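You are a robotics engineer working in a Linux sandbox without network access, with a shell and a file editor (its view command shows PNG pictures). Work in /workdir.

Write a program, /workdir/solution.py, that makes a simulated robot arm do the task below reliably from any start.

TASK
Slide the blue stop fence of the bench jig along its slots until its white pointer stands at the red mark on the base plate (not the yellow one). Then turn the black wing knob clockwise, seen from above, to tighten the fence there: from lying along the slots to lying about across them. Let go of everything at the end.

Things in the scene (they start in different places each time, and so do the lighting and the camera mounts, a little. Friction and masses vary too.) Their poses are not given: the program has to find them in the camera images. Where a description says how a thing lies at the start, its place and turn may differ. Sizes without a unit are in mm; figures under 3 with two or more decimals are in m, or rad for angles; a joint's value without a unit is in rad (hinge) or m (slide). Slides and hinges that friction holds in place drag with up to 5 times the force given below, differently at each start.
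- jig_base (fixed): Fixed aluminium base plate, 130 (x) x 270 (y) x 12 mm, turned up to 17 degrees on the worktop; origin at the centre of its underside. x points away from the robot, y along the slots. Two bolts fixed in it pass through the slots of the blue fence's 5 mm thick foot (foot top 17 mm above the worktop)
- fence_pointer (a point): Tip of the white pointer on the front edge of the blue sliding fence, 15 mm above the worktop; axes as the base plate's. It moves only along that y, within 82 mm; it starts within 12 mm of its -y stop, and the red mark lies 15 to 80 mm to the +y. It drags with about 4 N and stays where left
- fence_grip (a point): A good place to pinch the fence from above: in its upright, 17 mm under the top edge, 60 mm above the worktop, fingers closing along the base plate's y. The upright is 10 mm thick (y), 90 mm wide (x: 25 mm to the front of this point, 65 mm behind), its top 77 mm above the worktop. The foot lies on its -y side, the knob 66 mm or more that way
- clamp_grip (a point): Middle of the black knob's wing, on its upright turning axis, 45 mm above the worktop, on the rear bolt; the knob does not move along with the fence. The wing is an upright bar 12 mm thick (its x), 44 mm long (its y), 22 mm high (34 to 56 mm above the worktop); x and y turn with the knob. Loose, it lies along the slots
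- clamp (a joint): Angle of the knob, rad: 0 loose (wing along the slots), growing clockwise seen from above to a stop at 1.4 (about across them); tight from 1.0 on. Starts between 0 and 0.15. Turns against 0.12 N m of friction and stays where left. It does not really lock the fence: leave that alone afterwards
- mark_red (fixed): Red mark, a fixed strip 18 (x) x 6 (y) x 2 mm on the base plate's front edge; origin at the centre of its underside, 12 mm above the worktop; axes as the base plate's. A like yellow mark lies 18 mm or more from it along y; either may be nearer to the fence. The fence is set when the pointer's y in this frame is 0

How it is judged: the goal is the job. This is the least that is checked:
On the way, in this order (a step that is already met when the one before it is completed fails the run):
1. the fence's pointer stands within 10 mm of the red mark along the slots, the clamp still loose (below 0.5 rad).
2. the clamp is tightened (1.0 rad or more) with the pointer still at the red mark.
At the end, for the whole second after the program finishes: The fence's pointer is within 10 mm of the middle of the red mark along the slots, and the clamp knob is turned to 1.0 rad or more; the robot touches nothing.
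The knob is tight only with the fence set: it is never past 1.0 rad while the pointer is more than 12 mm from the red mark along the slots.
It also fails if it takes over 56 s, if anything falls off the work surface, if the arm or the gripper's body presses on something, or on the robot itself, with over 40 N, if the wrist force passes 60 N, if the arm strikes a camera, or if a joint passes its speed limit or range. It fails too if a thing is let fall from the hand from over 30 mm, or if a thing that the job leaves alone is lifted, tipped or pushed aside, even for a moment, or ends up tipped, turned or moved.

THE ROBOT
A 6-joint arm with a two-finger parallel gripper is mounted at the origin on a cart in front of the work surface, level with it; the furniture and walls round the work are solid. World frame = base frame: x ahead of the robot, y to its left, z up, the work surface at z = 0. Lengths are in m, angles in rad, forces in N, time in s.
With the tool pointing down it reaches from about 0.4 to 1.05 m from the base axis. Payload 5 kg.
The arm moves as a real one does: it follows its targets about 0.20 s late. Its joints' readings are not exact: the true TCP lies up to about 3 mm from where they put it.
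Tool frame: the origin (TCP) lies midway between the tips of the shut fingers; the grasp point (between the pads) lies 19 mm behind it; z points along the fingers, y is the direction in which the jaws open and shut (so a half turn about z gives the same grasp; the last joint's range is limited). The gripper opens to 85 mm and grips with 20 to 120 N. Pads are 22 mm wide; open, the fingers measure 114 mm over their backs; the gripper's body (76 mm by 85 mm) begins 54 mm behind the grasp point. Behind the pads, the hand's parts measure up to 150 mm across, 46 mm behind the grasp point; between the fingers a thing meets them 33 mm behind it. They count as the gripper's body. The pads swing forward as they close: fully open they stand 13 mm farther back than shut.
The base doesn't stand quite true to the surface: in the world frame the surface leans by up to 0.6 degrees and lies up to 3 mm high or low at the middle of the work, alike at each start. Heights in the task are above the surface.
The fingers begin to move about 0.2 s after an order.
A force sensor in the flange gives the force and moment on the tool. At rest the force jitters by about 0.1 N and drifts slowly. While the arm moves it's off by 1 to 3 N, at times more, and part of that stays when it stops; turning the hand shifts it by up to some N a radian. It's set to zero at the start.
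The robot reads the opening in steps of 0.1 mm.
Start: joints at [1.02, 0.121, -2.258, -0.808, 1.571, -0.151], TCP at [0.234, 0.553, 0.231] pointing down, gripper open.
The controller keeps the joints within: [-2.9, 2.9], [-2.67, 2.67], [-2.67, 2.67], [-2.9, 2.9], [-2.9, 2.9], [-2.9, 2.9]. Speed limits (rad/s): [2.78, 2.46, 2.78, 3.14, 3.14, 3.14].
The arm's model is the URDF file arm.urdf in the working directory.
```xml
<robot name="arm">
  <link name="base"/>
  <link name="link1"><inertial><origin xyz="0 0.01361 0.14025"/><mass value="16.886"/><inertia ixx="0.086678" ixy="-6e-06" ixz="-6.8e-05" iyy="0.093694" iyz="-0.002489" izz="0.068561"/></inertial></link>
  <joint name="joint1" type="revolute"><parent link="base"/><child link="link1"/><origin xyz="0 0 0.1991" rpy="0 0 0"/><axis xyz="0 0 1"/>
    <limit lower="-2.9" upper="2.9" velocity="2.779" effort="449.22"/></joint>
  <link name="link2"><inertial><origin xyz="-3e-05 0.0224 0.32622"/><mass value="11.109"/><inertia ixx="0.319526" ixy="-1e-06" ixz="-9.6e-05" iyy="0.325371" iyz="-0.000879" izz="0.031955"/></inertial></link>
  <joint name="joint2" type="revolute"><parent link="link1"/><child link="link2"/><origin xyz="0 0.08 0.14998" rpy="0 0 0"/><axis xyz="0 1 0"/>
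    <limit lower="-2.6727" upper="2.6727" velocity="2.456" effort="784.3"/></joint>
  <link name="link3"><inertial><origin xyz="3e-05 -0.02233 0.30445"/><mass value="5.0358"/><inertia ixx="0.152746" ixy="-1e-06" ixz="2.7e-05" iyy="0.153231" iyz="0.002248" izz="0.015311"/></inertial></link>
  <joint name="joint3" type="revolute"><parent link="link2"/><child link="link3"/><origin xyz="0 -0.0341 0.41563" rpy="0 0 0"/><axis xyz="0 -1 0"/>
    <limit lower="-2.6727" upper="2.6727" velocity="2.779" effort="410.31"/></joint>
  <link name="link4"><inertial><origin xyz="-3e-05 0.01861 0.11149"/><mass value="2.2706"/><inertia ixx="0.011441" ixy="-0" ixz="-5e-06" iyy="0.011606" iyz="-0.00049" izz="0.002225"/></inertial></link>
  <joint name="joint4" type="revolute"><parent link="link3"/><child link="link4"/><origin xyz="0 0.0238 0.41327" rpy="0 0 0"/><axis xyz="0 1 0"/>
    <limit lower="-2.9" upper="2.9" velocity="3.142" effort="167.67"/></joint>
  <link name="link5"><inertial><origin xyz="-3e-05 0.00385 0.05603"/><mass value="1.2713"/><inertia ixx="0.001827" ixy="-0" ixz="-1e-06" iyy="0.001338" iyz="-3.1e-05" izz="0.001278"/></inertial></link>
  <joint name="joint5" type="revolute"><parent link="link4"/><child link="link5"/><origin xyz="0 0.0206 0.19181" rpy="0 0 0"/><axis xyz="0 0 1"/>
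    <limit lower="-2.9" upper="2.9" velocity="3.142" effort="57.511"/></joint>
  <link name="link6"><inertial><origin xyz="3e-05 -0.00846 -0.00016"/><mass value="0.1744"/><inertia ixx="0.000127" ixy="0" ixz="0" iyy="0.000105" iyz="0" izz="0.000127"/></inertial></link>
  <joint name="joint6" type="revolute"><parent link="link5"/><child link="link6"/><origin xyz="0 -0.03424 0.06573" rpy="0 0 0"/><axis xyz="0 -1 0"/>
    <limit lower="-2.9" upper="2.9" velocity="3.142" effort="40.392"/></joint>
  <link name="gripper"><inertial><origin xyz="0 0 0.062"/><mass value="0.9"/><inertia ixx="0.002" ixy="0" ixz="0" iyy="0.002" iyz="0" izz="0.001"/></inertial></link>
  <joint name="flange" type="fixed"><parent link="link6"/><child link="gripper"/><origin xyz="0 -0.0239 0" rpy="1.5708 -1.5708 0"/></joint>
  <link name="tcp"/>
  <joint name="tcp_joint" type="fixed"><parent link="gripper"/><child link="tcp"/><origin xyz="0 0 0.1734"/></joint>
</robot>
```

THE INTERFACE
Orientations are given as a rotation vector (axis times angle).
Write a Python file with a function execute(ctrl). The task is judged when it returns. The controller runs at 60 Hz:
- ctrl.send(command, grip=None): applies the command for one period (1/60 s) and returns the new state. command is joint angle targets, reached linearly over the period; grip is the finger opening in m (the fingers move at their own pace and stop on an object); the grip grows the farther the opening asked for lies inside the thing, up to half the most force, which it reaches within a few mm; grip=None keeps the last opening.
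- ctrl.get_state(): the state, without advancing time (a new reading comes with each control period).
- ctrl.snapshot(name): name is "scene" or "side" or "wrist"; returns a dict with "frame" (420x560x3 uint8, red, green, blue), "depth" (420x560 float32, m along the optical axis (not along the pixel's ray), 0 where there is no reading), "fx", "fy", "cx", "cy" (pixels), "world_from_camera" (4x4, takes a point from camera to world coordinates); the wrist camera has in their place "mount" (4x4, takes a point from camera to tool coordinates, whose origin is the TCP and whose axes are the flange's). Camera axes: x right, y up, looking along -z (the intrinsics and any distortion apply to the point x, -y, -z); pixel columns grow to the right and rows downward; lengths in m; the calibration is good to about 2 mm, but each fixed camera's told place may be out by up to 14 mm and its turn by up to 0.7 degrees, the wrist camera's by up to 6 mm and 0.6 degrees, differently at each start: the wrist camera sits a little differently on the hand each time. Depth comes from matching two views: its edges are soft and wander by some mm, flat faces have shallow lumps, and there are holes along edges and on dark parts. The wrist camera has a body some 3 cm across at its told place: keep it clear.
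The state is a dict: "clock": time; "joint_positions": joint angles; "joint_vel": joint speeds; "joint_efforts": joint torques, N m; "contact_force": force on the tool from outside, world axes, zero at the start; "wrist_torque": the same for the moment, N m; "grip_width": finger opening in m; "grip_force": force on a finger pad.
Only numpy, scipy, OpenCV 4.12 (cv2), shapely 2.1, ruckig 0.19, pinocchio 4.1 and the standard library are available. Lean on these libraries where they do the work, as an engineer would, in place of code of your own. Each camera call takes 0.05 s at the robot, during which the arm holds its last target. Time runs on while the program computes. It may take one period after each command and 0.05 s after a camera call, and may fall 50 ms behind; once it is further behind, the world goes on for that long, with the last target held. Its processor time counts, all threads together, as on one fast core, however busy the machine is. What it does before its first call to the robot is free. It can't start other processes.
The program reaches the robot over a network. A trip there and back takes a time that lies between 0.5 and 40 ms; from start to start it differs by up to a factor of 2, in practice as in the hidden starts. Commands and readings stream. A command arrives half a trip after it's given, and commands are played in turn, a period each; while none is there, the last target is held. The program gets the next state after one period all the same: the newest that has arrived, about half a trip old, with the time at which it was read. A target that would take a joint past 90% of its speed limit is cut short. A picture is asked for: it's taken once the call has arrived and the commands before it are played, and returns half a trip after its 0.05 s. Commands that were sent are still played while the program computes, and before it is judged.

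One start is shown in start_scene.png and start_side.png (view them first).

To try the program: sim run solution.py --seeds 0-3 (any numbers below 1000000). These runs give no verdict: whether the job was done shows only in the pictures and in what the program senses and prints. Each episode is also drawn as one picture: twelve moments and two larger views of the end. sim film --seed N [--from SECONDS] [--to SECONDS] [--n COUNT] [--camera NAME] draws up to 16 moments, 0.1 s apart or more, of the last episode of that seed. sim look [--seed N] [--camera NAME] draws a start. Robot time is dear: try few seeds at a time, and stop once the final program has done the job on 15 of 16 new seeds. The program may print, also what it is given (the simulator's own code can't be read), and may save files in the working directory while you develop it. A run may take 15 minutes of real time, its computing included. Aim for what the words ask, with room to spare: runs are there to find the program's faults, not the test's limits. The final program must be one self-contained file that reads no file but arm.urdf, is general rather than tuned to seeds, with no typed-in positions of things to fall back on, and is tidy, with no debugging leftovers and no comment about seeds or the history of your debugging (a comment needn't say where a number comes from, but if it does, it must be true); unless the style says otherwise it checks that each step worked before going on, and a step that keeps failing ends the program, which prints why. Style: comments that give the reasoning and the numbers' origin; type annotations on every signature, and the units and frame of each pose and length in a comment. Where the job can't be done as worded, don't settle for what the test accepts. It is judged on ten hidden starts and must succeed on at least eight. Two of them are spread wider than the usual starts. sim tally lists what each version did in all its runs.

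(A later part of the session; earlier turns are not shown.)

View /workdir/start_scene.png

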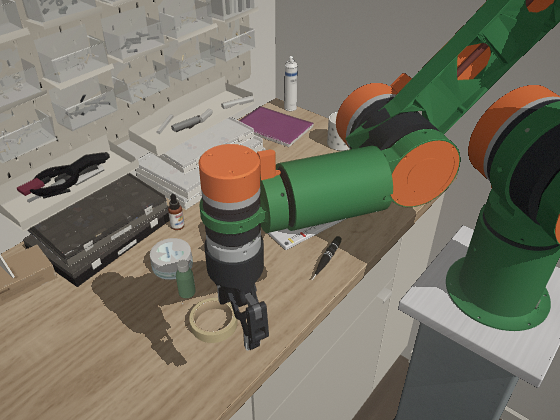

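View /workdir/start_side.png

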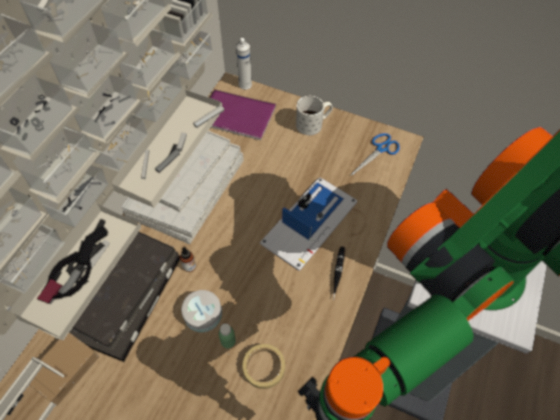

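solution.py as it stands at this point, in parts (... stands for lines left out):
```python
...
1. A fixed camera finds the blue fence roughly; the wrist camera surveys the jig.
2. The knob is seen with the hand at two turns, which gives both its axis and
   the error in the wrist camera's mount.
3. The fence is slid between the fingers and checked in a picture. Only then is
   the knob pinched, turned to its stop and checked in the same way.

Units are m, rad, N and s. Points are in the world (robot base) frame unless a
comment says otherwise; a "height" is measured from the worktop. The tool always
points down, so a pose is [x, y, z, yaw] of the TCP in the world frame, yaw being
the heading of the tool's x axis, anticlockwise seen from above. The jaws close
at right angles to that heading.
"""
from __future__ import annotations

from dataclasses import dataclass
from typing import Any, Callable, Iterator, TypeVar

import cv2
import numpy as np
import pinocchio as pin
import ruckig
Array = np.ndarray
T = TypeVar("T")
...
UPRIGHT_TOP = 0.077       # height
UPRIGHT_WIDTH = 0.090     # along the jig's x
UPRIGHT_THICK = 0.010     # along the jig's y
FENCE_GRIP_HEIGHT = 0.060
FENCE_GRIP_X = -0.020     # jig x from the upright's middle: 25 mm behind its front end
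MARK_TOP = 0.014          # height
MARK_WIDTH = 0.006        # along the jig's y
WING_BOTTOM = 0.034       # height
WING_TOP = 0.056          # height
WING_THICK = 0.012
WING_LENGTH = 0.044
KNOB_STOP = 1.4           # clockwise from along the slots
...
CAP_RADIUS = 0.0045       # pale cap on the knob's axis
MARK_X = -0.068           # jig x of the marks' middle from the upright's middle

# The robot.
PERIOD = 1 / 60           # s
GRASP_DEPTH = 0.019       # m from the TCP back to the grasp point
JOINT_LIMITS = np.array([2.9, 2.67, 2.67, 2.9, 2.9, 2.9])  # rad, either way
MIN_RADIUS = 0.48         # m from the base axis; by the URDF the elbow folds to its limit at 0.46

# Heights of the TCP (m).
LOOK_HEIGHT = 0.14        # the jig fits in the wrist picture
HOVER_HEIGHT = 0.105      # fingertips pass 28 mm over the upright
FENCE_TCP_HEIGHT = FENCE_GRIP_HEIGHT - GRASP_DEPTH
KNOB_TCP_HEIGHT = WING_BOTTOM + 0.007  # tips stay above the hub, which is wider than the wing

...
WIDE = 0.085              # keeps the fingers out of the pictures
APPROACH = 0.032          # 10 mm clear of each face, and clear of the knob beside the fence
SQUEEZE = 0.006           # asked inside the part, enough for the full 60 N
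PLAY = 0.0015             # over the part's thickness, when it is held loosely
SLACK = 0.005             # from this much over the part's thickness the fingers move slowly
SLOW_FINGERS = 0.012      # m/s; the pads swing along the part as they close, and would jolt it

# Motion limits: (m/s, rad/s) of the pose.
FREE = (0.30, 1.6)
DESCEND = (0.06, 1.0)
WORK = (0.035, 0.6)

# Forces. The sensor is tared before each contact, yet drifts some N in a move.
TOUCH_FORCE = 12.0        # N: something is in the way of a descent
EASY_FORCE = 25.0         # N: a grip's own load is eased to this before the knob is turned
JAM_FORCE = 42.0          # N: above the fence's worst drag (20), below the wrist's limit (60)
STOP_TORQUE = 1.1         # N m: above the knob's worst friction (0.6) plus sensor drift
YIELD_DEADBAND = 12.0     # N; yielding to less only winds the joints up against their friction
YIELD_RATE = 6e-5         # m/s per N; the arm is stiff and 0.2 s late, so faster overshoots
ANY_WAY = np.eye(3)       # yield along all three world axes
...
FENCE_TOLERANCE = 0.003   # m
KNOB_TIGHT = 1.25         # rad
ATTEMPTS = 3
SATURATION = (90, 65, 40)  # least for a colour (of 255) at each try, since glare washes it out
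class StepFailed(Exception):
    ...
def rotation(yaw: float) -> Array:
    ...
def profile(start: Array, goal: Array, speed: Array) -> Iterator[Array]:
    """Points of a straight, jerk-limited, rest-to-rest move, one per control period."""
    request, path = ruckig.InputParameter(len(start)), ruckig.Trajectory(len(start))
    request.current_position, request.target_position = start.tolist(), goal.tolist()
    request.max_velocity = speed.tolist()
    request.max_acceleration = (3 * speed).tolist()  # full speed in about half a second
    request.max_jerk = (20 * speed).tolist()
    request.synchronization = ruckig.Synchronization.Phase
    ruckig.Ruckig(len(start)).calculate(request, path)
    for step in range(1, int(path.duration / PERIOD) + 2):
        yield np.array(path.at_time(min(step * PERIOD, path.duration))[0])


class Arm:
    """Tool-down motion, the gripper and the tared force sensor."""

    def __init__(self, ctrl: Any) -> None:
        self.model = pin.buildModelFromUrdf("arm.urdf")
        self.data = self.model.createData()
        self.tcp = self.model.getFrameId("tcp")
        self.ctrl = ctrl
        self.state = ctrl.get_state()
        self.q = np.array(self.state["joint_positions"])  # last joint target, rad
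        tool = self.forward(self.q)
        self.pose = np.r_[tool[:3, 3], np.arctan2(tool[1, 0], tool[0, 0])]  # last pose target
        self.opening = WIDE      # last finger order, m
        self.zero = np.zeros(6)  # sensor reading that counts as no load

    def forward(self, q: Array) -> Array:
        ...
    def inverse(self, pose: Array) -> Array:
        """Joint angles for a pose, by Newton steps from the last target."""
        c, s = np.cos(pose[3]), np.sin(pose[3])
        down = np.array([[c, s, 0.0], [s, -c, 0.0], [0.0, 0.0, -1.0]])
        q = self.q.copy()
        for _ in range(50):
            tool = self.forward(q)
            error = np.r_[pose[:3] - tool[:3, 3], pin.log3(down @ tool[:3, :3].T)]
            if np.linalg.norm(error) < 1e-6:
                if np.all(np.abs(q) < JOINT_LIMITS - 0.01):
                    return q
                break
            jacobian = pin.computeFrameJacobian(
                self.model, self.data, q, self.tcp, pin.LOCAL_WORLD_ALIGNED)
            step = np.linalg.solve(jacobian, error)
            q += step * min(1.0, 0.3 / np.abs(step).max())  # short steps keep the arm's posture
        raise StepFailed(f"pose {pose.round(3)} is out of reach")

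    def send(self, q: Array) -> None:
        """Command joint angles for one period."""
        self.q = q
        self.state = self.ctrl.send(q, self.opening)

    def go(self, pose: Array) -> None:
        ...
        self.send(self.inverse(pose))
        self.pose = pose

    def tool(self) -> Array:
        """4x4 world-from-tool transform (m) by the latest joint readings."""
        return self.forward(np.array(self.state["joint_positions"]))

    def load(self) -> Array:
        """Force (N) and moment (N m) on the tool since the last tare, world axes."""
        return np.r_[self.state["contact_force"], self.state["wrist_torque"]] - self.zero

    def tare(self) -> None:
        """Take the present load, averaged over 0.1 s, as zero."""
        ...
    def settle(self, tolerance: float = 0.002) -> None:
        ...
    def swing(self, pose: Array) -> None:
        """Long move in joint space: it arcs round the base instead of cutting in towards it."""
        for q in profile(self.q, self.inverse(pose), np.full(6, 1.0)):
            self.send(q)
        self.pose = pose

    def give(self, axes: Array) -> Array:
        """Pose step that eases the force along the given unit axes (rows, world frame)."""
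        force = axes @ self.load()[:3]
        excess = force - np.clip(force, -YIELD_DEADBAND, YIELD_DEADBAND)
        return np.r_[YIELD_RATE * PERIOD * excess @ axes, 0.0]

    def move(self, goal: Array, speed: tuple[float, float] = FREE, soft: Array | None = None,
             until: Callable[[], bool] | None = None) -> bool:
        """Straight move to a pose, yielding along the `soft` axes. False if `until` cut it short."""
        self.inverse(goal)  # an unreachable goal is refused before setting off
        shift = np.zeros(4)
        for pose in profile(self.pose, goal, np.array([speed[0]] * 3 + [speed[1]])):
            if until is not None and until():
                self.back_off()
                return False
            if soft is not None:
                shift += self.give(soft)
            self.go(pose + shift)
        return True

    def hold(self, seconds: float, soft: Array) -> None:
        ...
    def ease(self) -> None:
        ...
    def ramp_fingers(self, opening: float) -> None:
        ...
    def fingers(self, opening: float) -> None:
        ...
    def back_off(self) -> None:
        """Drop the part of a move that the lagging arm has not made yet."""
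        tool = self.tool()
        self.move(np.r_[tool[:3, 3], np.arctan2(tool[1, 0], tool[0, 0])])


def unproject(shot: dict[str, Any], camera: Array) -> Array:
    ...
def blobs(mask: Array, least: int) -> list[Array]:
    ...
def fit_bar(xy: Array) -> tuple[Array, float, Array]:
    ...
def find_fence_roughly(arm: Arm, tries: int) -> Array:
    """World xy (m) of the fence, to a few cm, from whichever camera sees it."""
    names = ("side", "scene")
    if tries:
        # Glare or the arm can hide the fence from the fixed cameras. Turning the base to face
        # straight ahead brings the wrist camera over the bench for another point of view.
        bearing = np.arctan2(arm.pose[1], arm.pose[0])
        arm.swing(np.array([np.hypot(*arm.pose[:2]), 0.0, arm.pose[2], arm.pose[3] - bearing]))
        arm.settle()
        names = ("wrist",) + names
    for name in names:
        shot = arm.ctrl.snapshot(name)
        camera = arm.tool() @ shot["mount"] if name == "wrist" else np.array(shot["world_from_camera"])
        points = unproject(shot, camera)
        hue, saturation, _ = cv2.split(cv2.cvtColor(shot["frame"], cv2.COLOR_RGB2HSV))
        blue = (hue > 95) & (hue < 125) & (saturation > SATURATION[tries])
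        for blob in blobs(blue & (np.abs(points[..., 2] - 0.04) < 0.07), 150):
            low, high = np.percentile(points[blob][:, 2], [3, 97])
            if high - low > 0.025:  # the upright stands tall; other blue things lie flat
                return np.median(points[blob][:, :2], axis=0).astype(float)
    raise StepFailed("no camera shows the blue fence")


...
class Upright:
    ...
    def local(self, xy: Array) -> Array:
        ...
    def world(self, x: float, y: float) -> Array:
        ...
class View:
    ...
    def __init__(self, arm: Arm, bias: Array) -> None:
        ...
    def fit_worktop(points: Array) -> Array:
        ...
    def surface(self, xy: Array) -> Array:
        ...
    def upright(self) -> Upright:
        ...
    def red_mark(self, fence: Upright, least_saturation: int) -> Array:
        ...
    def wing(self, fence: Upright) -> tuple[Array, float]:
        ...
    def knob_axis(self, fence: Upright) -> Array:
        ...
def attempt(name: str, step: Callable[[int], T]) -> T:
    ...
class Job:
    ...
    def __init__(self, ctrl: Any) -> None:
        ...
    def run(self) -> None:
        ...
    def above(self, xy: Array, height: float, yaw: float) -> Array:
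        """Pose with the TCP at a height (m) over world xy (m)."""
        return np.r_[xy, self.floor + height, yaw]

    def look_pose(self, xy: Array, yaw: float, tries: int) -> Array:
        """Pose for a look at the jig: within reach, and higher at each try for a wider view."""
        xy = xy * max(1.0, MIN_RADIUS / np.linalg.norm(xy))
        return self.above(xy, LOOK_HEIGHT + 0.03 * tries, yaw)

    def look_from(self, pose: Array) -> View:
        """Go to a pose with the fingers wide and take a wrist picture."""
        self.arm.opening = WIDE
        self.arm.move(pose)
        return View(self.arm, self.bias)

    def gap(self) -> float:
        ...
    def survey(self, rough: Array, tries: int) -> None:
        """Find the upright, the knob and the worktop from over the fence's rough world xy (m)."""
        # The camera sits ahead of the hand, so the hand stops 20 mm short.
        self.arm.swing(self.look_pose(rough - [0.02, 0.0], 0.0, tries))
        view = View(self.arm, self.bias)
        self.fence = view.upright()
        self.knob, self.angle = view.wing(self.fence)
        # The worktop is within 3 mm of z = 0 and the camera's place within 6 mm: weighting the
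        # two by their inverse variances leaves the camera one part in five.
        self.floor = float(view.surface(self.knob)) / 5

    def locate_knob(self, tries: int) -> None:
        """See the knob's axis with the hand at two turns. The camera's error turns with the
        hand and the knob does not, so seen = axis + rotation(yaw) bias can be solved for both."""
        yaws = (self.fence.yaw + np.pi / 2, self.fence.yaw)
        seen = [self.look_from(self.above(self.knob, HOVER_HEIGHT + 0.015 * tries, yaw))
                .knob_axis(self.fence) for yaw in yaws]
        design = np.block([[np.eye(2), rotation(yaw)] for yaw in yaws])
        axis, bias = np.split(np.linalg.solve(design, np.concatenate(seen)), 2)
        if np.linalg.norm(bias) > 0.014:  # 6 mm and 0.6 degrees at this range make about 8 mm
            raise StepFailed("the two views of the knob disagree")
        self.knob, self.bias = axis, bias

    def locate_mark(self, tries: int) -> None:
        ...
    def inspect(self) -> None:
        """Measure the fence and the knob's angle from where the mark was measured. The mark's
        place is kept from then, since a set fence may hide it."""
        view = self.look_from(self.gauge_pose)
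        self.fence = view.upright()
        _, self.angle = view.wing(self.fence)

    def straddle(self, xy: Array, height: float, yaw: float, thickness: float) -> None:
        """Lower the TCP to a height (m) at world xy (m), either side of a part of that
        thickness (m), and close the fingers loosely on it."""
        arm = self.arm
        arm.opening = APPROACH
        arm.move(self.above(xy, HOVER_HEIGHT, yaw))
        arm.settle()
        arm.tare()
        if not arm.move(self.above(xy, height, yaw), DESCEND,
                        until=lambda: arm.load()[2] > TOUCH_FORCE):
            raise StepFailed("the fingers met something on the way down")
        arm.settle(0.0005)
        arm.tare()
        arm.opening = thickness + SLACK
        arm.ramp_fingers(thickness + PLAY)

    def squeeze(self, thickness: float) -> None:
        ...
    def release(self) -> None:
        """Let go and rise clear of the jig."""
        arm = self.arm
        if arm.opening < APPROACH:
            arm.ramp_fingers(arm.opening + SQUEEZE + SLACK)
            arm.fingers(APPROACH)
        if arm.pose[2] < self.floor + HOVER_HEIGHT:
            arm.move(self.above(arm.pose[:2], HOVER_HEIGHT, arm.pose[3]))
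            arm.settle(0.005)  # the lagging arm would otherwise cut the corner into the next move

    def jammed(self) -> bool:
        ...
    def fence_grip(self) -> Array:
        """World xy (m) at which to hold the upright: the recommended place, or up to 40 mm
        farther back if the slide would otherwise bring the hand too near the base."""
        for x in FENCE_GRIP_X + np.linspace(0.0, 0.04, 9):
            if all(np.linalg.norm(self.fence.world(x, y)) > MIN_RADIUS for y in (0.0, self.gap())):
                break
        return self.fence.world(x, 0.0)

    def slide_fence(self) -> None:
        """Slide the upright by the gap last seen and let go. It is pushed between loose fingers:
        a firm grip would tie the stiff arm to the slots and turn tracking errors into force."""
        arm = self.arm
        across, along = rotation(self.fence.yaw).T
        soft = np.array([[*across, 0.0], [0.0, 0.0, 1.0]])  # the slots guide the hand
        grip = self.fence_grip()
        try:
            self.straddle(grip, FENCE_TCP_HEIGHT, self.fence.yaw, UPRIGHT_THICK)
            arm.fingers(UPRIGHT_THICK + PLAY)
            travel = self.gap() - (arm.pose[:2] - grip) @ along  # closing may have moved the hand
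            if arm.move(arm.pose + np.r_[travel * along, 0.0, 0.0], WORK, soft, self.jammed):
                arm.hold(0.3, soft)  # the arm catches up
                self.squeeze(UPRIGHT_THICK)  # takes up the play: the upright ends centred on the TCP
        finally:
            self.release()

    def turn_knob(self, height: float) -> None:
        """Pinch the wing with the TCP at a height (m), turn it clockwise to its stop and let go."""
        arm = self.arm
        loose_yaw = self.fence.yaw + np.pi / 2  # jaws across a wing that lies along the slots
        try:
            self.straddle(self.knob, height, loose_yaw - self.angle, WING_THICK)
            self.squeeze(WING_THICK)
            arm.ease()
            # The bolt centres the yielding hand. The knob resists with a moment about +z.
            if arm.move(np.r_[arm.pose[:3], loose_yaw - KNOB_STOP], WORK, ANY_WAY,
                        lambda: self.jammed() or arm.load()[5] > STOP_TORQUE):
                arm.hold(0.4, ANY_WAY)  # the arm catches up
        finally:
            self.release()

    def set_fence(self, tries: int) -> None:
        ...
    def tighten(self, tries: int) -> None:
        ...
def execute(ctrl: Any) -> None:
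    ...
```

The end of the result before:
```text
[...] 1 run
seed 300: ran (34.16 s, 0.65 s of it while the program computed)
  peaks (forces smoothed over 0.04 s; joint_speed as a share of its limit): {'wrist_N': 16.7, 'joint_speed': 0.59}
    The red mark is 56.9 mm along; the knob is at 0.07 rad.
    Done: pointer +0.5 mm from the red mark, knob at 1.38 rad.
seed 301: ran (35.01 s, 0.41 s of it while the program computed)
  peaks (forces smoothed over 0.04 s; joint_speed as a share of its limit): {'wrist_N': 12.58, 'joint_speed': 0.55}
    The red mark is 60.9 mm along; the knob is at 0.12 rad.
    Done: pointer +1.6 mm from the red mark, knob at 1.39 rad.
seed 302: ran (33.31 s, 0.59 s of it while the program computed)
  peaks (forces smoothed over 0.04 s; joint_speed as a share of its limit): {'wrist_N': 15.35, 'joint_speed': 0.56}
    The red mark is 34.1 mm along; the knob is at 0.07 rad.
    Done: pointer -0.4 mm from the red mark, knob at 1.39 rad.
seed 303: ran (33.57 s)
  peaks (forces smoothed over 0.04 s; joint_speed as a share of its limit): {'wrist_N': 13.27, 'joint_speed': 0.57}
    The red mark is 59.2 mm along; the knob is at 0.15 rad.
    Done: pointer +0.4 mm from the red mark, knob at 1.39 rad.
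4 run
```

```bash
cd /workdir; for r in 304-307 308-311 312-315; do sim run solution.py --seeds $r | grep -v -e drawn -e printed -e 'red mark is'; done; rm -f m.png; python -c "
import cv2,glob,numpy as np
F=sorted(glob.glob('pics/film_*_3[01][0-9].png'),key=lambda f:f[-7:]);print(len(F));I=[cv2.imread(f)[750:1000,150:600] for f in F];I+=[I[0]*0]*(16-len(I))
cv2.imwrite('m.png',np.vstack([np.hstack(I[k:k+4]) for k in (0,4,8,12)]))"; sim tally
```

View /workdir/m.png

```text
seed 304: ran (33.45 s, 0.25 s of it while the program computed)
  peaks (forces smoothed over 0.04 s; joint_speed as a share of its limit): {'wrist_N': 17.62, 'joint_speed': 0.56}
    Done: pointer -0.1 mm from the red mark, knob at 1.37 rad.
seed 305: ran (34.68 s, 0.63 s of it while the program computed)
  peaks (forces smoothed over 0.04 s; joint_speed as a share of its limit): {'wrist_N': 22.98, 'joint_speed': 0.56}
    Done: pointer +0.7 mm from the red mark, knob at 1.37 rad.
seed 306: ran (34.73 s, 0.47 s of it while the program computed)
  peaks (forces smoothed over 0.04 s; joint_speed as a share of its limit): {'wrist_N': 30.38, 'joint_speed': 0.56}
    Done: pointer +1.0 mm from the red mark, knob at 1.42 rad.
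seed 307: ran (33.93 s, 0.42 s of it while the program computed)
  peaks (forces smoothed over 0.04 s; joint_speed as a share of its limit): {'wrist_N': 26.06, 'joint_speed': 0.56}
    Done: pointer +0.7 mm from the red mark, knob at 1.38 rad.
4 run
seed 308: ran (33.0 s, 0.33 s of it while the program computed)
  peaks (forces smoothed over 0.04 s; joint_speed as a share of its limit): {'wrist_N': 24.67, 'joint_speed': 0.59}
    Done: pointer -0.2 mm from the red mark, knob at 1.39 rad.
seed 309: ran (33.56 s, 0.6 s of it while the program computed)
  peaks (forces smoothed over 0.04 s; joint_speed as a share of its limit): {'wrist_N': 28.19, 'joint_speed': 0.57}
    Done: pointer +0.5 mm from the red mark, knob at 1.40 rad.
seed 310: ran (33.22 s, 0.56 s of it while the program computed)
  peaks (forces smoothed over 0.04 s; joint_speed as a share of its limit): {'wrist_N': 24.63, 'joint_speed': 0.58}
    Done: pointer +0.4 mm from the red mark, knob at 1.38 rad.
seed 311: ran (34.03 s, 0.8 s of it while the program computed)
  peaks (forces smoothed over 0.04 s; joint_speed as a share of its limit): {'wrist_N': 26.3, 'joint_speed': 0.56}
    Done: pointer +0.2 mm from the red mark, knob at 1.42 rad.
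4 run
seed 312: ran (3.61 s, 0.16 s of it while the program computed)
  peaks (forces smoothed over 0.04 s; joint_speed as a share of its limit): {'wrist_N': 1.69, 'joint_speed': 0.36}
    locating the knob, try 1: pose [0.452 0.053 0.105 1.298] is out of reach
    locating the knob, try 2: pose [0.452 0.053 0.12  1.298] is out of reach
    locating the knob, try 3: pose [0.452 0.053 0.135 1.298] is out of reach
    Stopped: locating the knob failed 3 times
seed 313: ran (33.69 s, 0.2 s of it while the program computed)
  peaks (forces smoothed over 0.04 s; joint_speed as a share of its limit): {'wrist_N': 12.78, 'joint_speed': 0.58}
    Done: pointer +0.7 mm from the red mark, knob at 1.40 rad.
seed 314: ran (33.2 s, 0.32 s of it while the program computed)
  peaks (forces smoothed over 0.04 s; joint_speed as a share of its limit): {'wrist_N': 21.44, 'joint_speed': 0.56}
    Done: pointer +0.8 mm from the red mark, knob at 1.39 rad.
seed 315: ran (33.67 s, 0.22 s of it while the program computed)
  peaks (forces smoothed over 0.04 s; joint_speed as a share of its limit): {'wrist_N': 29.06, 'joint_speed': 0.56}
    Done: pointer +1.2 mm from the red mark, knob at 1.39 rad.
4 run
16
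version 1, dev/dump.py: 2 runs, on seeds 1,215; peak wrist force 0 N, highest fall 0 mm, largest shift of a thing to be left alone 0 mm
version 2, dev/views.py: 2 runs, on seeds 1-2; peak wrist force 2 N, highest fall 0 mm, largest shift of a thing to be left alone 0 mm
version 3, dev/wrap.py: 12 runs, on seeds 2-6,100,107,212; peak wrist force 36 N, highest fall 0 mm, largest shift of a thing to be left alone 0 mm
version 4, solution.py: 8 runs, on seeds 100-107; peak wrist force 36 N, highest fall 0 mm, largest shift of a thing to be left alone 0 mm
version 5, solution.py: 19 runs, on seeds 5,100-101,200-215; peak wrist force 40 N, highest fall 0 mm, largest shift of a thing to be left alone 0 mm
version 6, solution.py as it stands: 17 runs, on seeds 215,300-315; peak wrist force 30 N, highest fall 0 mm, largest shift of a thing to be left alone 0 mm
```

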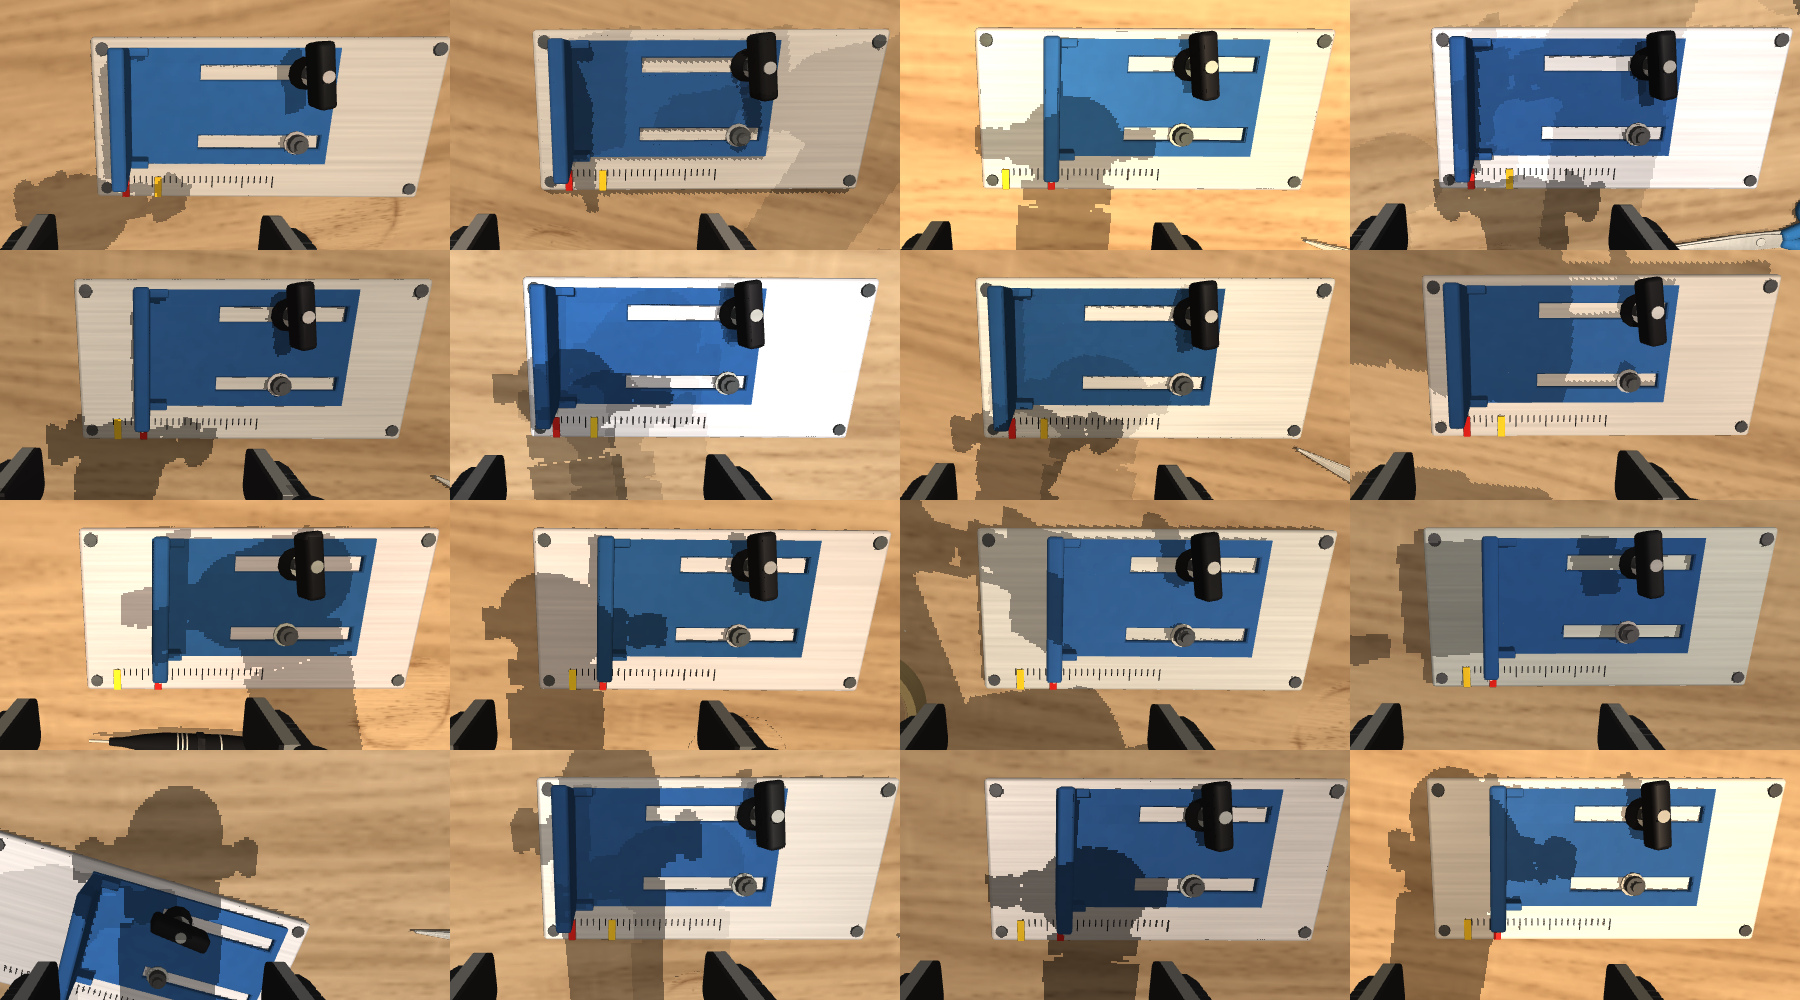

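```bash
cd /workdir; python - <<'E'
s=open('solution.py').read()
def r(a,b,n=1):
    global s
    assert s.count(a)==n,(a,s.count(a))
    s=s.replace(a,b)
r('''The tool always
points down, so a pose is [x, y, z, yaw] of the TCP in the world frame, yaw being
the heading of the tool's x axis, anticlockwise seen from above. The jaws close
at right angles to that heading.
''','''A pose is
[x, y, z, yaw, lean] of the TCP in the world frame. Yaw is the heading of the
tool's x axis, anticlockwise seen from above; the jaws close at right angles to
it. Lean tips the wrist towards that heading, so the pads stay upright. It is
zero (tool straight down) except near the base, where the elbow cannot fold enough.
''')
r('''MIN_RADIUS = 0.48         # m from the base axis; by the URDF the elbow folds to its limit at 0.46
''','''ELBOW_FOLD = 2.635        # rad, the most planned for joint 3: leaves room for tracking errors
MIN_RADIUS = 0.48         # m from the base axis; by the URDF, no lean is needed beyond this
MAX_LEAN = 0.55           # rad; the gripper's body still clears the upright
''')
r("# Motion limits: (m/s, rad/s) of the pose.","# Motion limits: (m/s, rad/s) of the TCP and of its yaw. Lean changes at half the yaw's rate.")
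r('"""Tool-down motion, the gripper','"""Motion of the tool, the gripper')
r('''        tool = self.forward(self.q)
        self.pose = np.r_[tool[:3, 3], np.arctan2(tool[1, 0], tool[0, 0])]  # last pose target
''','''        self.pose = self.measured_pose()  # last pose target
''')
r('''        c, s = np.cos(pose[3]), np.sin(pose[3])
        down = np.array([[c, s, 0.0], [s, -c, 0.0], [0.0, 0.0, -1.0]])
''','''        wanted = pin.rpy.rpyToMatrix(np.pi, pose[4], pose[3])
''')
r("pin.log3(down @","pin.log3(wanted @")
r('''    def send(self, q''','''    def reaches(self, pose: Array) -> bool:
        """Whether a pose can be reached with room to spare at the elbow."""
        try:
            return bool(abs(self.inverse(pose)[2]) < ELBOW_FOLD)
        except StepFailed:
            return False

    def leaned(self, pose: Array, *later: Array) -> Array:
        """The pose with the least lean that brings it, and any later poses, within reach."""
        for lean in np.linspace(0.0, MAX_LEAN, 12):
            if all(self.reaches(np.r_[each[:4], lean]) for each in (pose, *later)):
                return np.r_[pose[:4], lean]
        raise StepFailed(f"the point {pose[:3].round(3)} is out of reach")

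    def send(self, q''')
r('''    def load(self)''','''    def measured_pose(self) -> Array:
        """Pose by the latest joint readings."""
        tool = self.tool()
        _, lean, yaw = pin.rpy.matrixToRpy(tool[:3, :3])
        return np.r_[tool[:3, 3], yaw, lean]

    def load(self)''')
r("excess @ axes, 0.0]","excess @ axes, 0.0, 0.0]")
r("shift = np.zeros(4)","shift = np.zeros(5)")
r("[speed[0]] * 3 + [speed[1]]","[speed[0]] * 3 + [speed[1], speed[1] / 2]")
r('''        tool = self.tool()
        self.move(np.r_[tool[:3, 3], np.arctan2(tool[1, 0], tool[0, 0])])
''','''        self.move(self.measured_pose())
''')
r("arm.pose[3] - bearing]))","arm.pose[3] - bearing, 0.0]))")
r('''        """Pose with the TCP at a height (m) over world xy (m)."""
        return np.r_[xy, self.floor + height, yaw]
''','''        """Pose with the TCP at a height (m) over world xy (m), leaning no more than it must."""
        return self.arm.leaned(np.r_[xy, self.floor + height, yaw, 0.0])
''')
r('''        """Pose for a look at the jig: within reach, and higher at each try for a wider view."""
        xy = xy * max(1.0, MIN_RADIUS / np.linalg.norm(xy))
''','''        """Pose over world xy (m) for a look at the jig, higher at each try for a wider view."""
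''')
r('''        seen = [self.look_from(self.above(self.knob, HOVER_HEIGHT + 0.015 * tries, yaw))
''','''        # The hand must turn about the vertical, so it keeps to where it need not lean.
        xy = self.knob * max(1.0, MIN_RADIUS / np.linalg.norm(self.knob))
        seen = [self.look_from(self.above(xy, HOVER_HEIGHT + 0.015 * tries, yaw))
''')
r('''    def straddle(self, xy: Array, height: float, yaw: float, thickness: float) -> None:
        """Lower the TCP to a height (m) at world xy (m), either side of a part of that
        thickness (m), and close the fingers loosely on it."""''','''    def hover(self, pose: Array) -> Array:
        """Pose clear of the jig, straight above a working pose and leaning at least as much."""
        hover = self.above(pose[:2], HOVER_HEIGHT, pose[3])
        return np.r_[hover[:4], max(hover[4], pose[4])]

    def straddle(self, pose: Array, thickness: float) -> None:
        """Come down to a pose, either side of a part of that thickness (m), and close the
        fingers loosely on it."""''')
r("arm.move(self.above(xy, HOVER_HEIGHT, yaw))","arm.move(self.hover(pose))")
r('''arm.move(self.above(xy, height, yaw), DESCEND,
                        until=''','''arm.move(pose, DESCEND, until=''')
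r("arm.move(self.above(arm.pose[:2], HOVER_HEIGHT, arm.pose[3]))","arm.move(self.hover(arm.pose))")
r("would otherwise bring the hand too near the base.","would otherwise make the hand lean.")
r('''        grip = self.fence_grip()
        try:
            self.straddle(grip, FENCE_TCP_HEIGHT, self.fence.yaw, UPRIGHT_THICK)
''','''        grip = self.above(self.fence_grip(), FENCE_TCP_HEIGHT, self.fence.yaw)
        slide = np.r_[along, 0.0, 0.0, 0.0]  # change of pose per m along the slots
        grip = arm.leaned(grip, grip + self.gap() * slide)
        try:
            self.straddle(grip, UPRIGHT_THICK)
''')
r("(arm.pose[:2] - grip) @ along","(arm.pose - grip) @ slide")
r("arm.pose + np.r_[travel * along, 0.0, 0.0]","arm.pose + travel * slide")
r('''        try:
            self.straddle(self.knob, height, loose_yaw - self.angle, WING_THICK)
''','''        grip = self.above(self.knob, height, loose_yaw - self.angle)
        turn = np.array([0.0, 0.0, 0.0, self.angle - KNOB_STOP, 0.0])  # change of pose
        grip = arm.leaned(grip, grip + turn)
        try:
            self.straddle(grip, WING_THICK)
''')
r("np.r_[arm.pose[:3], loose_yaw - KNOB_STOP], WORK","arm.pose + turn, WORK")
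import shutil;shutil.copy('solution.py','dev/v6.py')
open('solution.py','w').write(s)
E
cat > dev/kin.py <<'E'
# kinematic dry run: ideal arm, perception stubbed, to check every path stays inside the joint limits
import sys,numpy as np,itertools
sys.path.insert(0,'.');import solution as S
class C:
    def __init__(s):s.q=np.array([1.02,.121,-2.258,-.808,1.571,-.151]);s.g=.085;s.n=0;s.e=0;s.v=0
    def get_state(s):return dict(joint_positions=s.q,joint_vel=np.zeros(6),contact_force=np.zeros(3),wrist_torque=np.zeros(3),grip_width=max(s.g,.0105),grip_force=60)
    def send(s,q,g):s.v=max(s.v,abs(q-s.q).max()*60);s.q=q;s.g=g;s.n+=1;s.e=max(s.e,abs(q[2]));return s.get_state()
for kx in(.42,.435,.45,.465,.48,.72):
  for ky,yaw in itertools.product((-.12,-.02,.08),(-.33,.33)):
    c=C();j=S.Job(c);a=j.arm;R=S.rotation(yaw);j.knob=np.array([kx,ky]);j.angle=.05
    j.fence=S.Upright(j.knob+R@[-.029,.072],yaw);j.mark=j.fence.world(-.068,.072);L=[]
    st=j.straddle
    def f(p,t):L.extend([j.hover(p)[4],p[4]]);st(p,t)
    j.straddle=f
    try:
        a.swing(j.look_pose(j.fence.world(0,-.04)-[.02,0],0,0));L.append(a.pose[4])
        xy=j.knob*max(1,S.MIN_RADIUS/np.linalg.norm(j.knob))
        for y in(yaw+np.pi/2,yaw):a.move(j.above(xy,.105,y));L.append(a.pose[4])
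        g=j.look_pose(j.fence.world(-.035,.035),yaw,0);a.move(g);L.append(g[4])
        j.slide_fence();a.move(g);j.turn_knob(S.KNOB_TCP_HEIGHT);a.move(g);m='ok'
    except S.StepFailed as e:m=str(e)
    print(kx,ky,yaw,np.degrees(L).round().astype(int),'q3 %.3f v %.1f t %.0f'%(c.e,c.v,c.n/60),m)
E
python dev/kin.py
```

```bash
cd /workdir; cat > dev/scan.py <<'E'
import subprocess,cv2,numpy as np,pickle,os
s=pickle.load(open('dev/d0.pkl','rb'))['side'];C=s['world_from_camera'];out=[]
for seed in [312,2]+list(range(400,450)):
    f=subprocess.run(['sim','look','--seed',str(seed),'--camera','side'],capture_output=True,text=True).stdout.split()[-1]
    h=cv2.cvtColor(cv2.imread(f),cv2.COLOR_BGR2HSV);os.remove(f)
    n,l,st,c=cv2.connectedComponentsWithStats(((h[...,0]>95)&(h[...,0]<125)&(h[...,1]>80)&(h[...,2]>30)).astype('u1'));u,v=c[1+st[1:,4].argmax()]
    d=C[:3,:3]@[(u-s['cx'])/s['fx'],-(v-s['cy'])/s['fy'],-1];p=C[:3,3]+d*(.03-C[2,3])/d[2];out.append((round(p[0],3),round(p[1],3),seed))
print(*[tuple(map(float,o)) for o in sorted(out)])
E
time python dev/scan.py
```

```text
0.42 -0.12 -0.33 [17] q3 2.659 v 1.7 t 2 pose [ 0.412 -0.1    0.127  0.467  0.187] is out of reach
0.42 -0.12 0.33 [20] q3 2.660 v 1.5 t 2 pose [ 0.382 -0.106  0.133  0.387  0.279] is out of reach
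0.42 -0.02 -0.33 [17] q3 2.659 v 1.7 t 2 pose [0.428 0.    0.124 0.573 0.161] is out of reach
0.42 -0.02 0.33 [20] q3 2.659 v 1.5 t 2 pose [ 0.388 -0.004  0.132  0.413  0.274] is out of reach
0.42 0.08 -0.33 [14  0  0  9  6  0 20 17] q3 2.646 v 1.8 t 27 ok
0.42 0.08 0.33 [20] q3 2.658 v 1.7 t 2 pose [0.414 0.096 0.124 0.893 0.186] is out of reach
0.435 -0.12 -0.33 [14] q3 2.660 v 1.7 t 2 pose [ 0.429 -0.103  0.123  0.6    0.129] is out of reach
0.435 -0.12 0.33 [17] q3 2.657 v 1.5 t 2 pose [ 0.395 -0.105  0.133  0.387  0.239] is out of reach
0.435 -0.02 -0.33 [14  0  0 11  6  6 23 20] q3 2.658 v 1.8 t 28 ok
0.435 -0.02 0.33 [17] q3 2.658 v 1.5 t 2 pose [ 0.398 -0.004  0.133  0.387  0.239] is out of reach
0.435 0.08 -0.33 [11  0  0  6  0  0 14 11] q3 2.643 v 1.8 t 27 ok
0.435 0.08 0.33 [17] q3 2.660 v 1.7 t 2 pose [0.426 0.094 0.122 0.973 0.146] is out of reach
0.45 -0.12 -0.33 [11  0  0 11  3  0 11  0] q3 2.653 v 1.8 t 28 ok
0.45 -0.12 0.33 [14] q3 2.658 v 1.6 t 2 pose [ 0.409 -0.105  0.132  0.44   0.192] is out of reach
0.45 -0.02 -0.33 [11  0  0  9  3  0 17  9] q3 2.653 v 1.8 t 28 ok
0.45 -0.02 0.33 [17] q3 2.659 v 1.6 t 2 pose [ 0.425 -0.007  0.127  0.707  0.188] is out of reach
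0.45 0.08 -0.33 [9 0 0 3 0 0 9 3] q3 2.640 v 1.8 t 27 ok
0.45 0.08 0.33 [14  0  0 17  9  9] q3 2.659 v 1.8 t 16 the point [0.45  0.08  0.105] is out of reach
0.465 -0.12 -0.33 [9 0 0 9 0 0 0 0] q3 2.645 v 1.9 t 28 ok
0.465 -0.12 0.33 [11] q3 2.659 v 1.6 t 2 pose [ 0.424 -0.105  0.13   0.547  0.142] is out of reach
0.465 -0.02 -0.33 [11  0  0  6  0  0  9  0] q3 2.639 v 1.8 t 28 ok
0.465 -0.02 0.33 [14] q3 2.660 v 1.7 t 2 pose [ 0.438 -0.008  0.125  0.813  0.143] is out of reach
0.465 0.08 -0.33 [9 0 0 0 0 0 3 0] q3 2.627 v 1.9 t 27 ok
0.465 0.08 0.33 [11  0  0 14  6  3 23  0] q3 2.653 v 1.7 t 28 ok
0.48 -0.12 -0.33 [6 0 0 6 0 0 0 0] q3 2.623 v 1.9 t 28 ok
0.48 -0.12 0.33 [ 9  0  0 20 11 11  0  0] q3 2.657 v 1.8 t 17 pose [ 0.407 -0.059  0.132  0.69   0.267] is out of reach
0.48 -0.02 -0.33 [9 0 0 3 0 0 0 0] q3 2.634 v 1.9 t 27 ok
0.48 -0.02 0.33 [11  0  0 17  9  9  0  0] q3 2.658 v 1.8 t 17 pose [0.409 0.04  0.131 0.717 0.224] is out of reach
0.48 0.08 -0.33 [6 0 0 0 0 0 0 0] q3 2.612 v 1.9 t 27 ok
0.48 0.08 0.33 [ 9  0  0 11  3  0  0  0] q3 2.655 v 1.9 t 28 ok
0.72 -0.12 -0.33 [0 0 0 0 0 0 0 0] q3 2.258 v 1.8 t 27 ok
0.72 -0.12 0.33 [0 0 0 0 0 0 0 0] q3 2.258 v 1.7 t 28 ok
0.72 -0.02 -0.33 [0 0 0 0 0 0 0 0] q3 2.258 v 1.8 t 27 ok
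0.72 -0.02 0.33 [0 0 0 0 0 0 0 0] q3 2.258 v 1.7 t 28 ok
0.72 0.08 -0.33 [0 0 0 0 0 0 0 0] q3 2.258 v 1.8 t 27 ok
0.72 0.08 0.33 [0 0 0 0 0 0 0 0] q3 2.258 v 1.7 t 27 ok
```

```text
(0.43, 0.073, 312.0) (0.443, 0.106, 434.0) (0.471, 0.125, 427.0) (0.477, 0.071, 446.0) (0.478, 0.049, 426.0) (0.481, 0.038, 417.0) (0.484, 0.036, 408.0) (0.489, 0.072, 449.0) (0.49, 0.131, 403.0) (0.494, 0.094, 435.0) (0.496, 0.078, 423.0) (0.504, 0.015, 445.0) (0.506, 0.178, 411.0) (0.511, -0.06, 414.0) (0.514, 0.045, 416.0) (0.515, 0.037, 2.0) (0.517, 0.137, 418.0) (0.52, -0.117, 432.0) (0.523, -0.012, 442.0) (0.526, 0.007, 425.0) (0.528, 0.0, 437.0) (0.53, 0.076, 413.0) (0.53, 0.088, 430.0) (0.534, -0.034, 412.0) (0.537, -0.075, 404.0) (0.537, 0.019, 407.0) (0.538, 0.037, 441.0) (0.539, -0.02, 415.0) (0.544, -0.023, 405.0) (0.545, -0.026, 400.0) (0.548, 0.005, 410.0) (0.556, 0.018, 406.0) (0.563, 0.091, 433.0) (0.563, 0.105, 428.0) (0.566, 0.114, 422.0) (0.568, -0.019, 431.0) (0.574, -0.037, 438.0) (0.577, 0.006, 429.0) (0.579, 0.041, 443.0) (0.589, 0.06, 439.0) (0.592, -0.017, 436.0) (0.595, 0.016, 419.0) (0.604, 0.014, 402.0) (0.612, 0.013, 444.0) (0.618, -0.041, 424.0) (0.618, -0.018, 421.0) (0.623, 0.067, 440.0) (0.626, 0.074, 401.0) (0.634, 0.031, 447.0) (0.635, -0.04, 409.0) (0.636, 0.162, 420.0) (0.641, -0.017, 448.0)

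real	6m13.964s
user	0m3.893s
sys	0m0.941s
```

```bash
cd /workdir; python - <<'E'
s=open('solution.py').read()
def r(a,b,n=1):
    global s
    assert s.count(a)==n,(a,s.count(a))
    s=s.replace(a,b)
r('''"""Long move in joint space: it arcs round the base instead of cutting in towards it."""''','''"""Free move in joint space, which unlike a straight line stays within the joints' limits."""''')
r("np.full(6, 1.0)","SWING")
r("FREE = (0.30, 1.6)\n","FREE = (0.30, 1.6)\n")
r("WORK = (0.035, 0.6)\n","WORK = (0.035, 0.6)\nSWING = np.array([1.0, 0.7, 0.7, 0.7, 1.0, 1.6])  # rad/s of each joint in free moves\n")
r('''        self.arm.move(pose)
        return View''','''        self.arm.swing(pose)
        return View''')
r("arm.move(self.hover(pose))","arm.swing(self.hover(pose))")
r('''        self.arm.swing(self.look_pose(rough - [0.02, 0.0], 0.0, tries))
        view = View(self.arm, self.bias)
''','''        view = self.look_from(self.look_pose(rough - [0.02, 0.0], 0.0, tries))
''')
open('solution.py','w').write(s)
k=open('dev/kin.py').read().replace('a.move(','a.swing(')
k=k.replace("s.n+=1;","s.n+=1;s.z=min(getattr(s,'z',1),a.forward(q)[2,3]) if SW else getattr(s,'z',1);")
k=k.replace("    st=j.straddle\n","    st=j.straddle;sw=a.swing;SW=False\n    def w(p):\n        global SW\n        SW=True;sw(p);SW=False\n    a.swing=w\n")
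k=k.replace("'q3 %.3f","'zmin %.3f'%c.z,'q3 %.3f").replace("def send(s,q,g):","def send(s,q,g):")
open('dev/kin.py','w').write(k)
E
python dev/kin.py
```

```text
0.42 -0.12 -0.33 [17  0  0 17  9  9] zmin 0.105 q3 2.634 v 1.6 t 18 the point [ 0.42  -0.12   0.105] is out of reach
0.42 -0.12 0.33 [20  0  0 29 26 26] zmin 0.105 q3 2.621 v 1.6 t 18 the point [ 0.42  -0.12   0.105] is out of reach
0.42 -0.02 -0.33 [17  0  0 14 11  9 32 26] zmin 0.105 q3 2.635 v 1.6 t 29 ok
0.42 -0.02 0.33 [20  0  0 26 20 20] zmin 0.105 q3 2.630 v 1.6 t 18 the point [ 0.42  -0.02   0.041] is out of reach
0.42 0.08 -0.33 [14  0  0  9  6  0 20 17] zmin 0.105 q3 2.640 v 1.6 t 28 ok
0.42 0.08 0.33 [20  0  0 20 14 14] zmin 0.105 q3 2.622 v 1.6 t 18 the point [0.42  0.08  0.041] is out of reach
0.435 -0.12 -0.33 [14  0  0 14  6  3 26 11] zmin 0.105 q3 2.641 v 1.6 t 29 ok
0.435 -0.12 0.33 [17  0  0 26 23 23] zmin 0.105 q3 2.627 v 1.6 t 18 the point [ 0.435 -0.12   0.105] is out of reach
0.435 -0.02 -0.33 [14  0  0 11  6  6 23 20] zmin 0.105 q3 2.635 v 1.6 t 29 ok
0.435 -0.02 0.33 [17  0  0 23 17 17] zmin 0.105 q3 2.632 v 1.6 t 18 the point [ 0.435 -0.02   0.105] is out of reach
0.435 0.08 -0.33 [11  0  0  6  0  0 14 11] zmin 0.105 q3 2.634 v 1.6 t 28 ok
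0.435 0.08 0.33 [17  0  0 17 11 11] zmin 0.105 q3 2.635 v 1.6 t 18 the point [0.435 0.08  0.105] is out of reach
0.45 -0.12 -0.33 [11  0  0 11  3  0 11  0] zmin 0.105 q3 2.636 v 1.6 t 30 ok
0.45 -0.12 0.33 [14  0  0 23 20 20] zmin 0.105 q3 2.631 v 1.6 t 18 the point [ 0.45  -0.12   0.105] is out of reach
0.45 -0.02 -0.33 [11  0  0  9  3  0 17  9] zmin 0.105 q3 2.637 v 1.6 t 28 ok
0.45 -0.02 0.33 [17  0  0 23 14 14] zmin 0.105 q3 2.631 v 1.6 t 18 the point [ 0.45  -0.02   0.105] is out of reach
0.45 0.08 -0.33 [9 0 0 3 0 0 9 3] zmin 0.105 q3 2.638 v 1.6 t 28 ok
0.45 0.08 0.33 [14  0  0 17  9  9] zmin 0.105 q3 2.620 v 1.6 t 18 the point [0.45  0.08  0.105] is out of reach
0.465 -0.12 -0.33 [9 0 0 9 0 0 0 0] zmin 0.105 q3 2.622 v 1.6 t 29 ok
0.465 -0.12 0.33 [11  0  0 23 17 17  0  0] zmin 0.105 q3 2.624 v 1.6 t 30 ok
0.465 -0.02 -0.33 [11  0  0  6  0  0  9  0] zmin 0.105 q3 2.633 v 1.6 t 28 ok
0.465 -0.02 0.33 [14  0  0 20 11 11] zmin 0.105 q3 2.630 v 1.6 t 18 the point [ 0.465 -0.02   0.105] is out of reach
0.465 0.08 -0.33 [9 0 0 0 0 0 3 0] zmin 0.105 q3 2.625 v 1.6 t 27 ok
0.465 0.08 0.33 [11  0  0 14  6  3 23  0] zmin 0.105 q3 2.632 v 1.6 t 30 ok
0.48 -0.12 -0.33 [6 0 0 6 0 0 0 0] zmin 0.105 q3 2.623 v 1.6 t 29 ok
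0.48 -0.12 0.33 [ 9  0  0 20 11 11  0  0] zmin 0.105 q3 2.637 v 1.6 t 30 ok
0.48 -0.02 -0.33 [9 0 0 3 0 0 0 0] zmin 0.105 q3 2.624 v 1.6 t 28 ok
0.48 -0.02 0.33 [11  0  0 17  9  9  0  0] zmin 0.105 q3 2.628 v 1.6 t 30 ok
0.48 0.08 -0.33 [6 0 0 0 0 0 0 0] zmin 0.105 q3 2.605 v 1.6 t 27 ok
0.48 0.08 0.33 [ 9  0  0 11  3  0  0  0] zmin 0.105 q3 2.630 v 1.6 t 30 ok
0.72 -0.12 -0.33 [0 0 0 0 0 0 0 0] zmin 0.105 q3 2.258 v 1.6 t 27 ok
0.72 -0.12 0.33 [0 0 0 0 0 0 0 0] zmin 0.105 q3 2.258 v 1.6 t 28 ok
0.72 -0.02 -0.33 [0 0 0 0 0 0 0 0] zmin 0.105 q3 2.258 v 1.6 t 27 ok
0.72 -0.02 0.33 [0 0 0 0 0 0 0 0] zmin 0.105 q3 2.258 v 1.6 t 28 ok
0.72 0.08 -0.33 [0 0 0 0 0 0 0 0] zmin 0.105 q3 2.258 v 1.6 t 27 ok
0.72 0.08 0.33 [0 0 0 0 0 0 0 0] zmin 0.105 q3 2.258 v 1.6 t 28 ok
```

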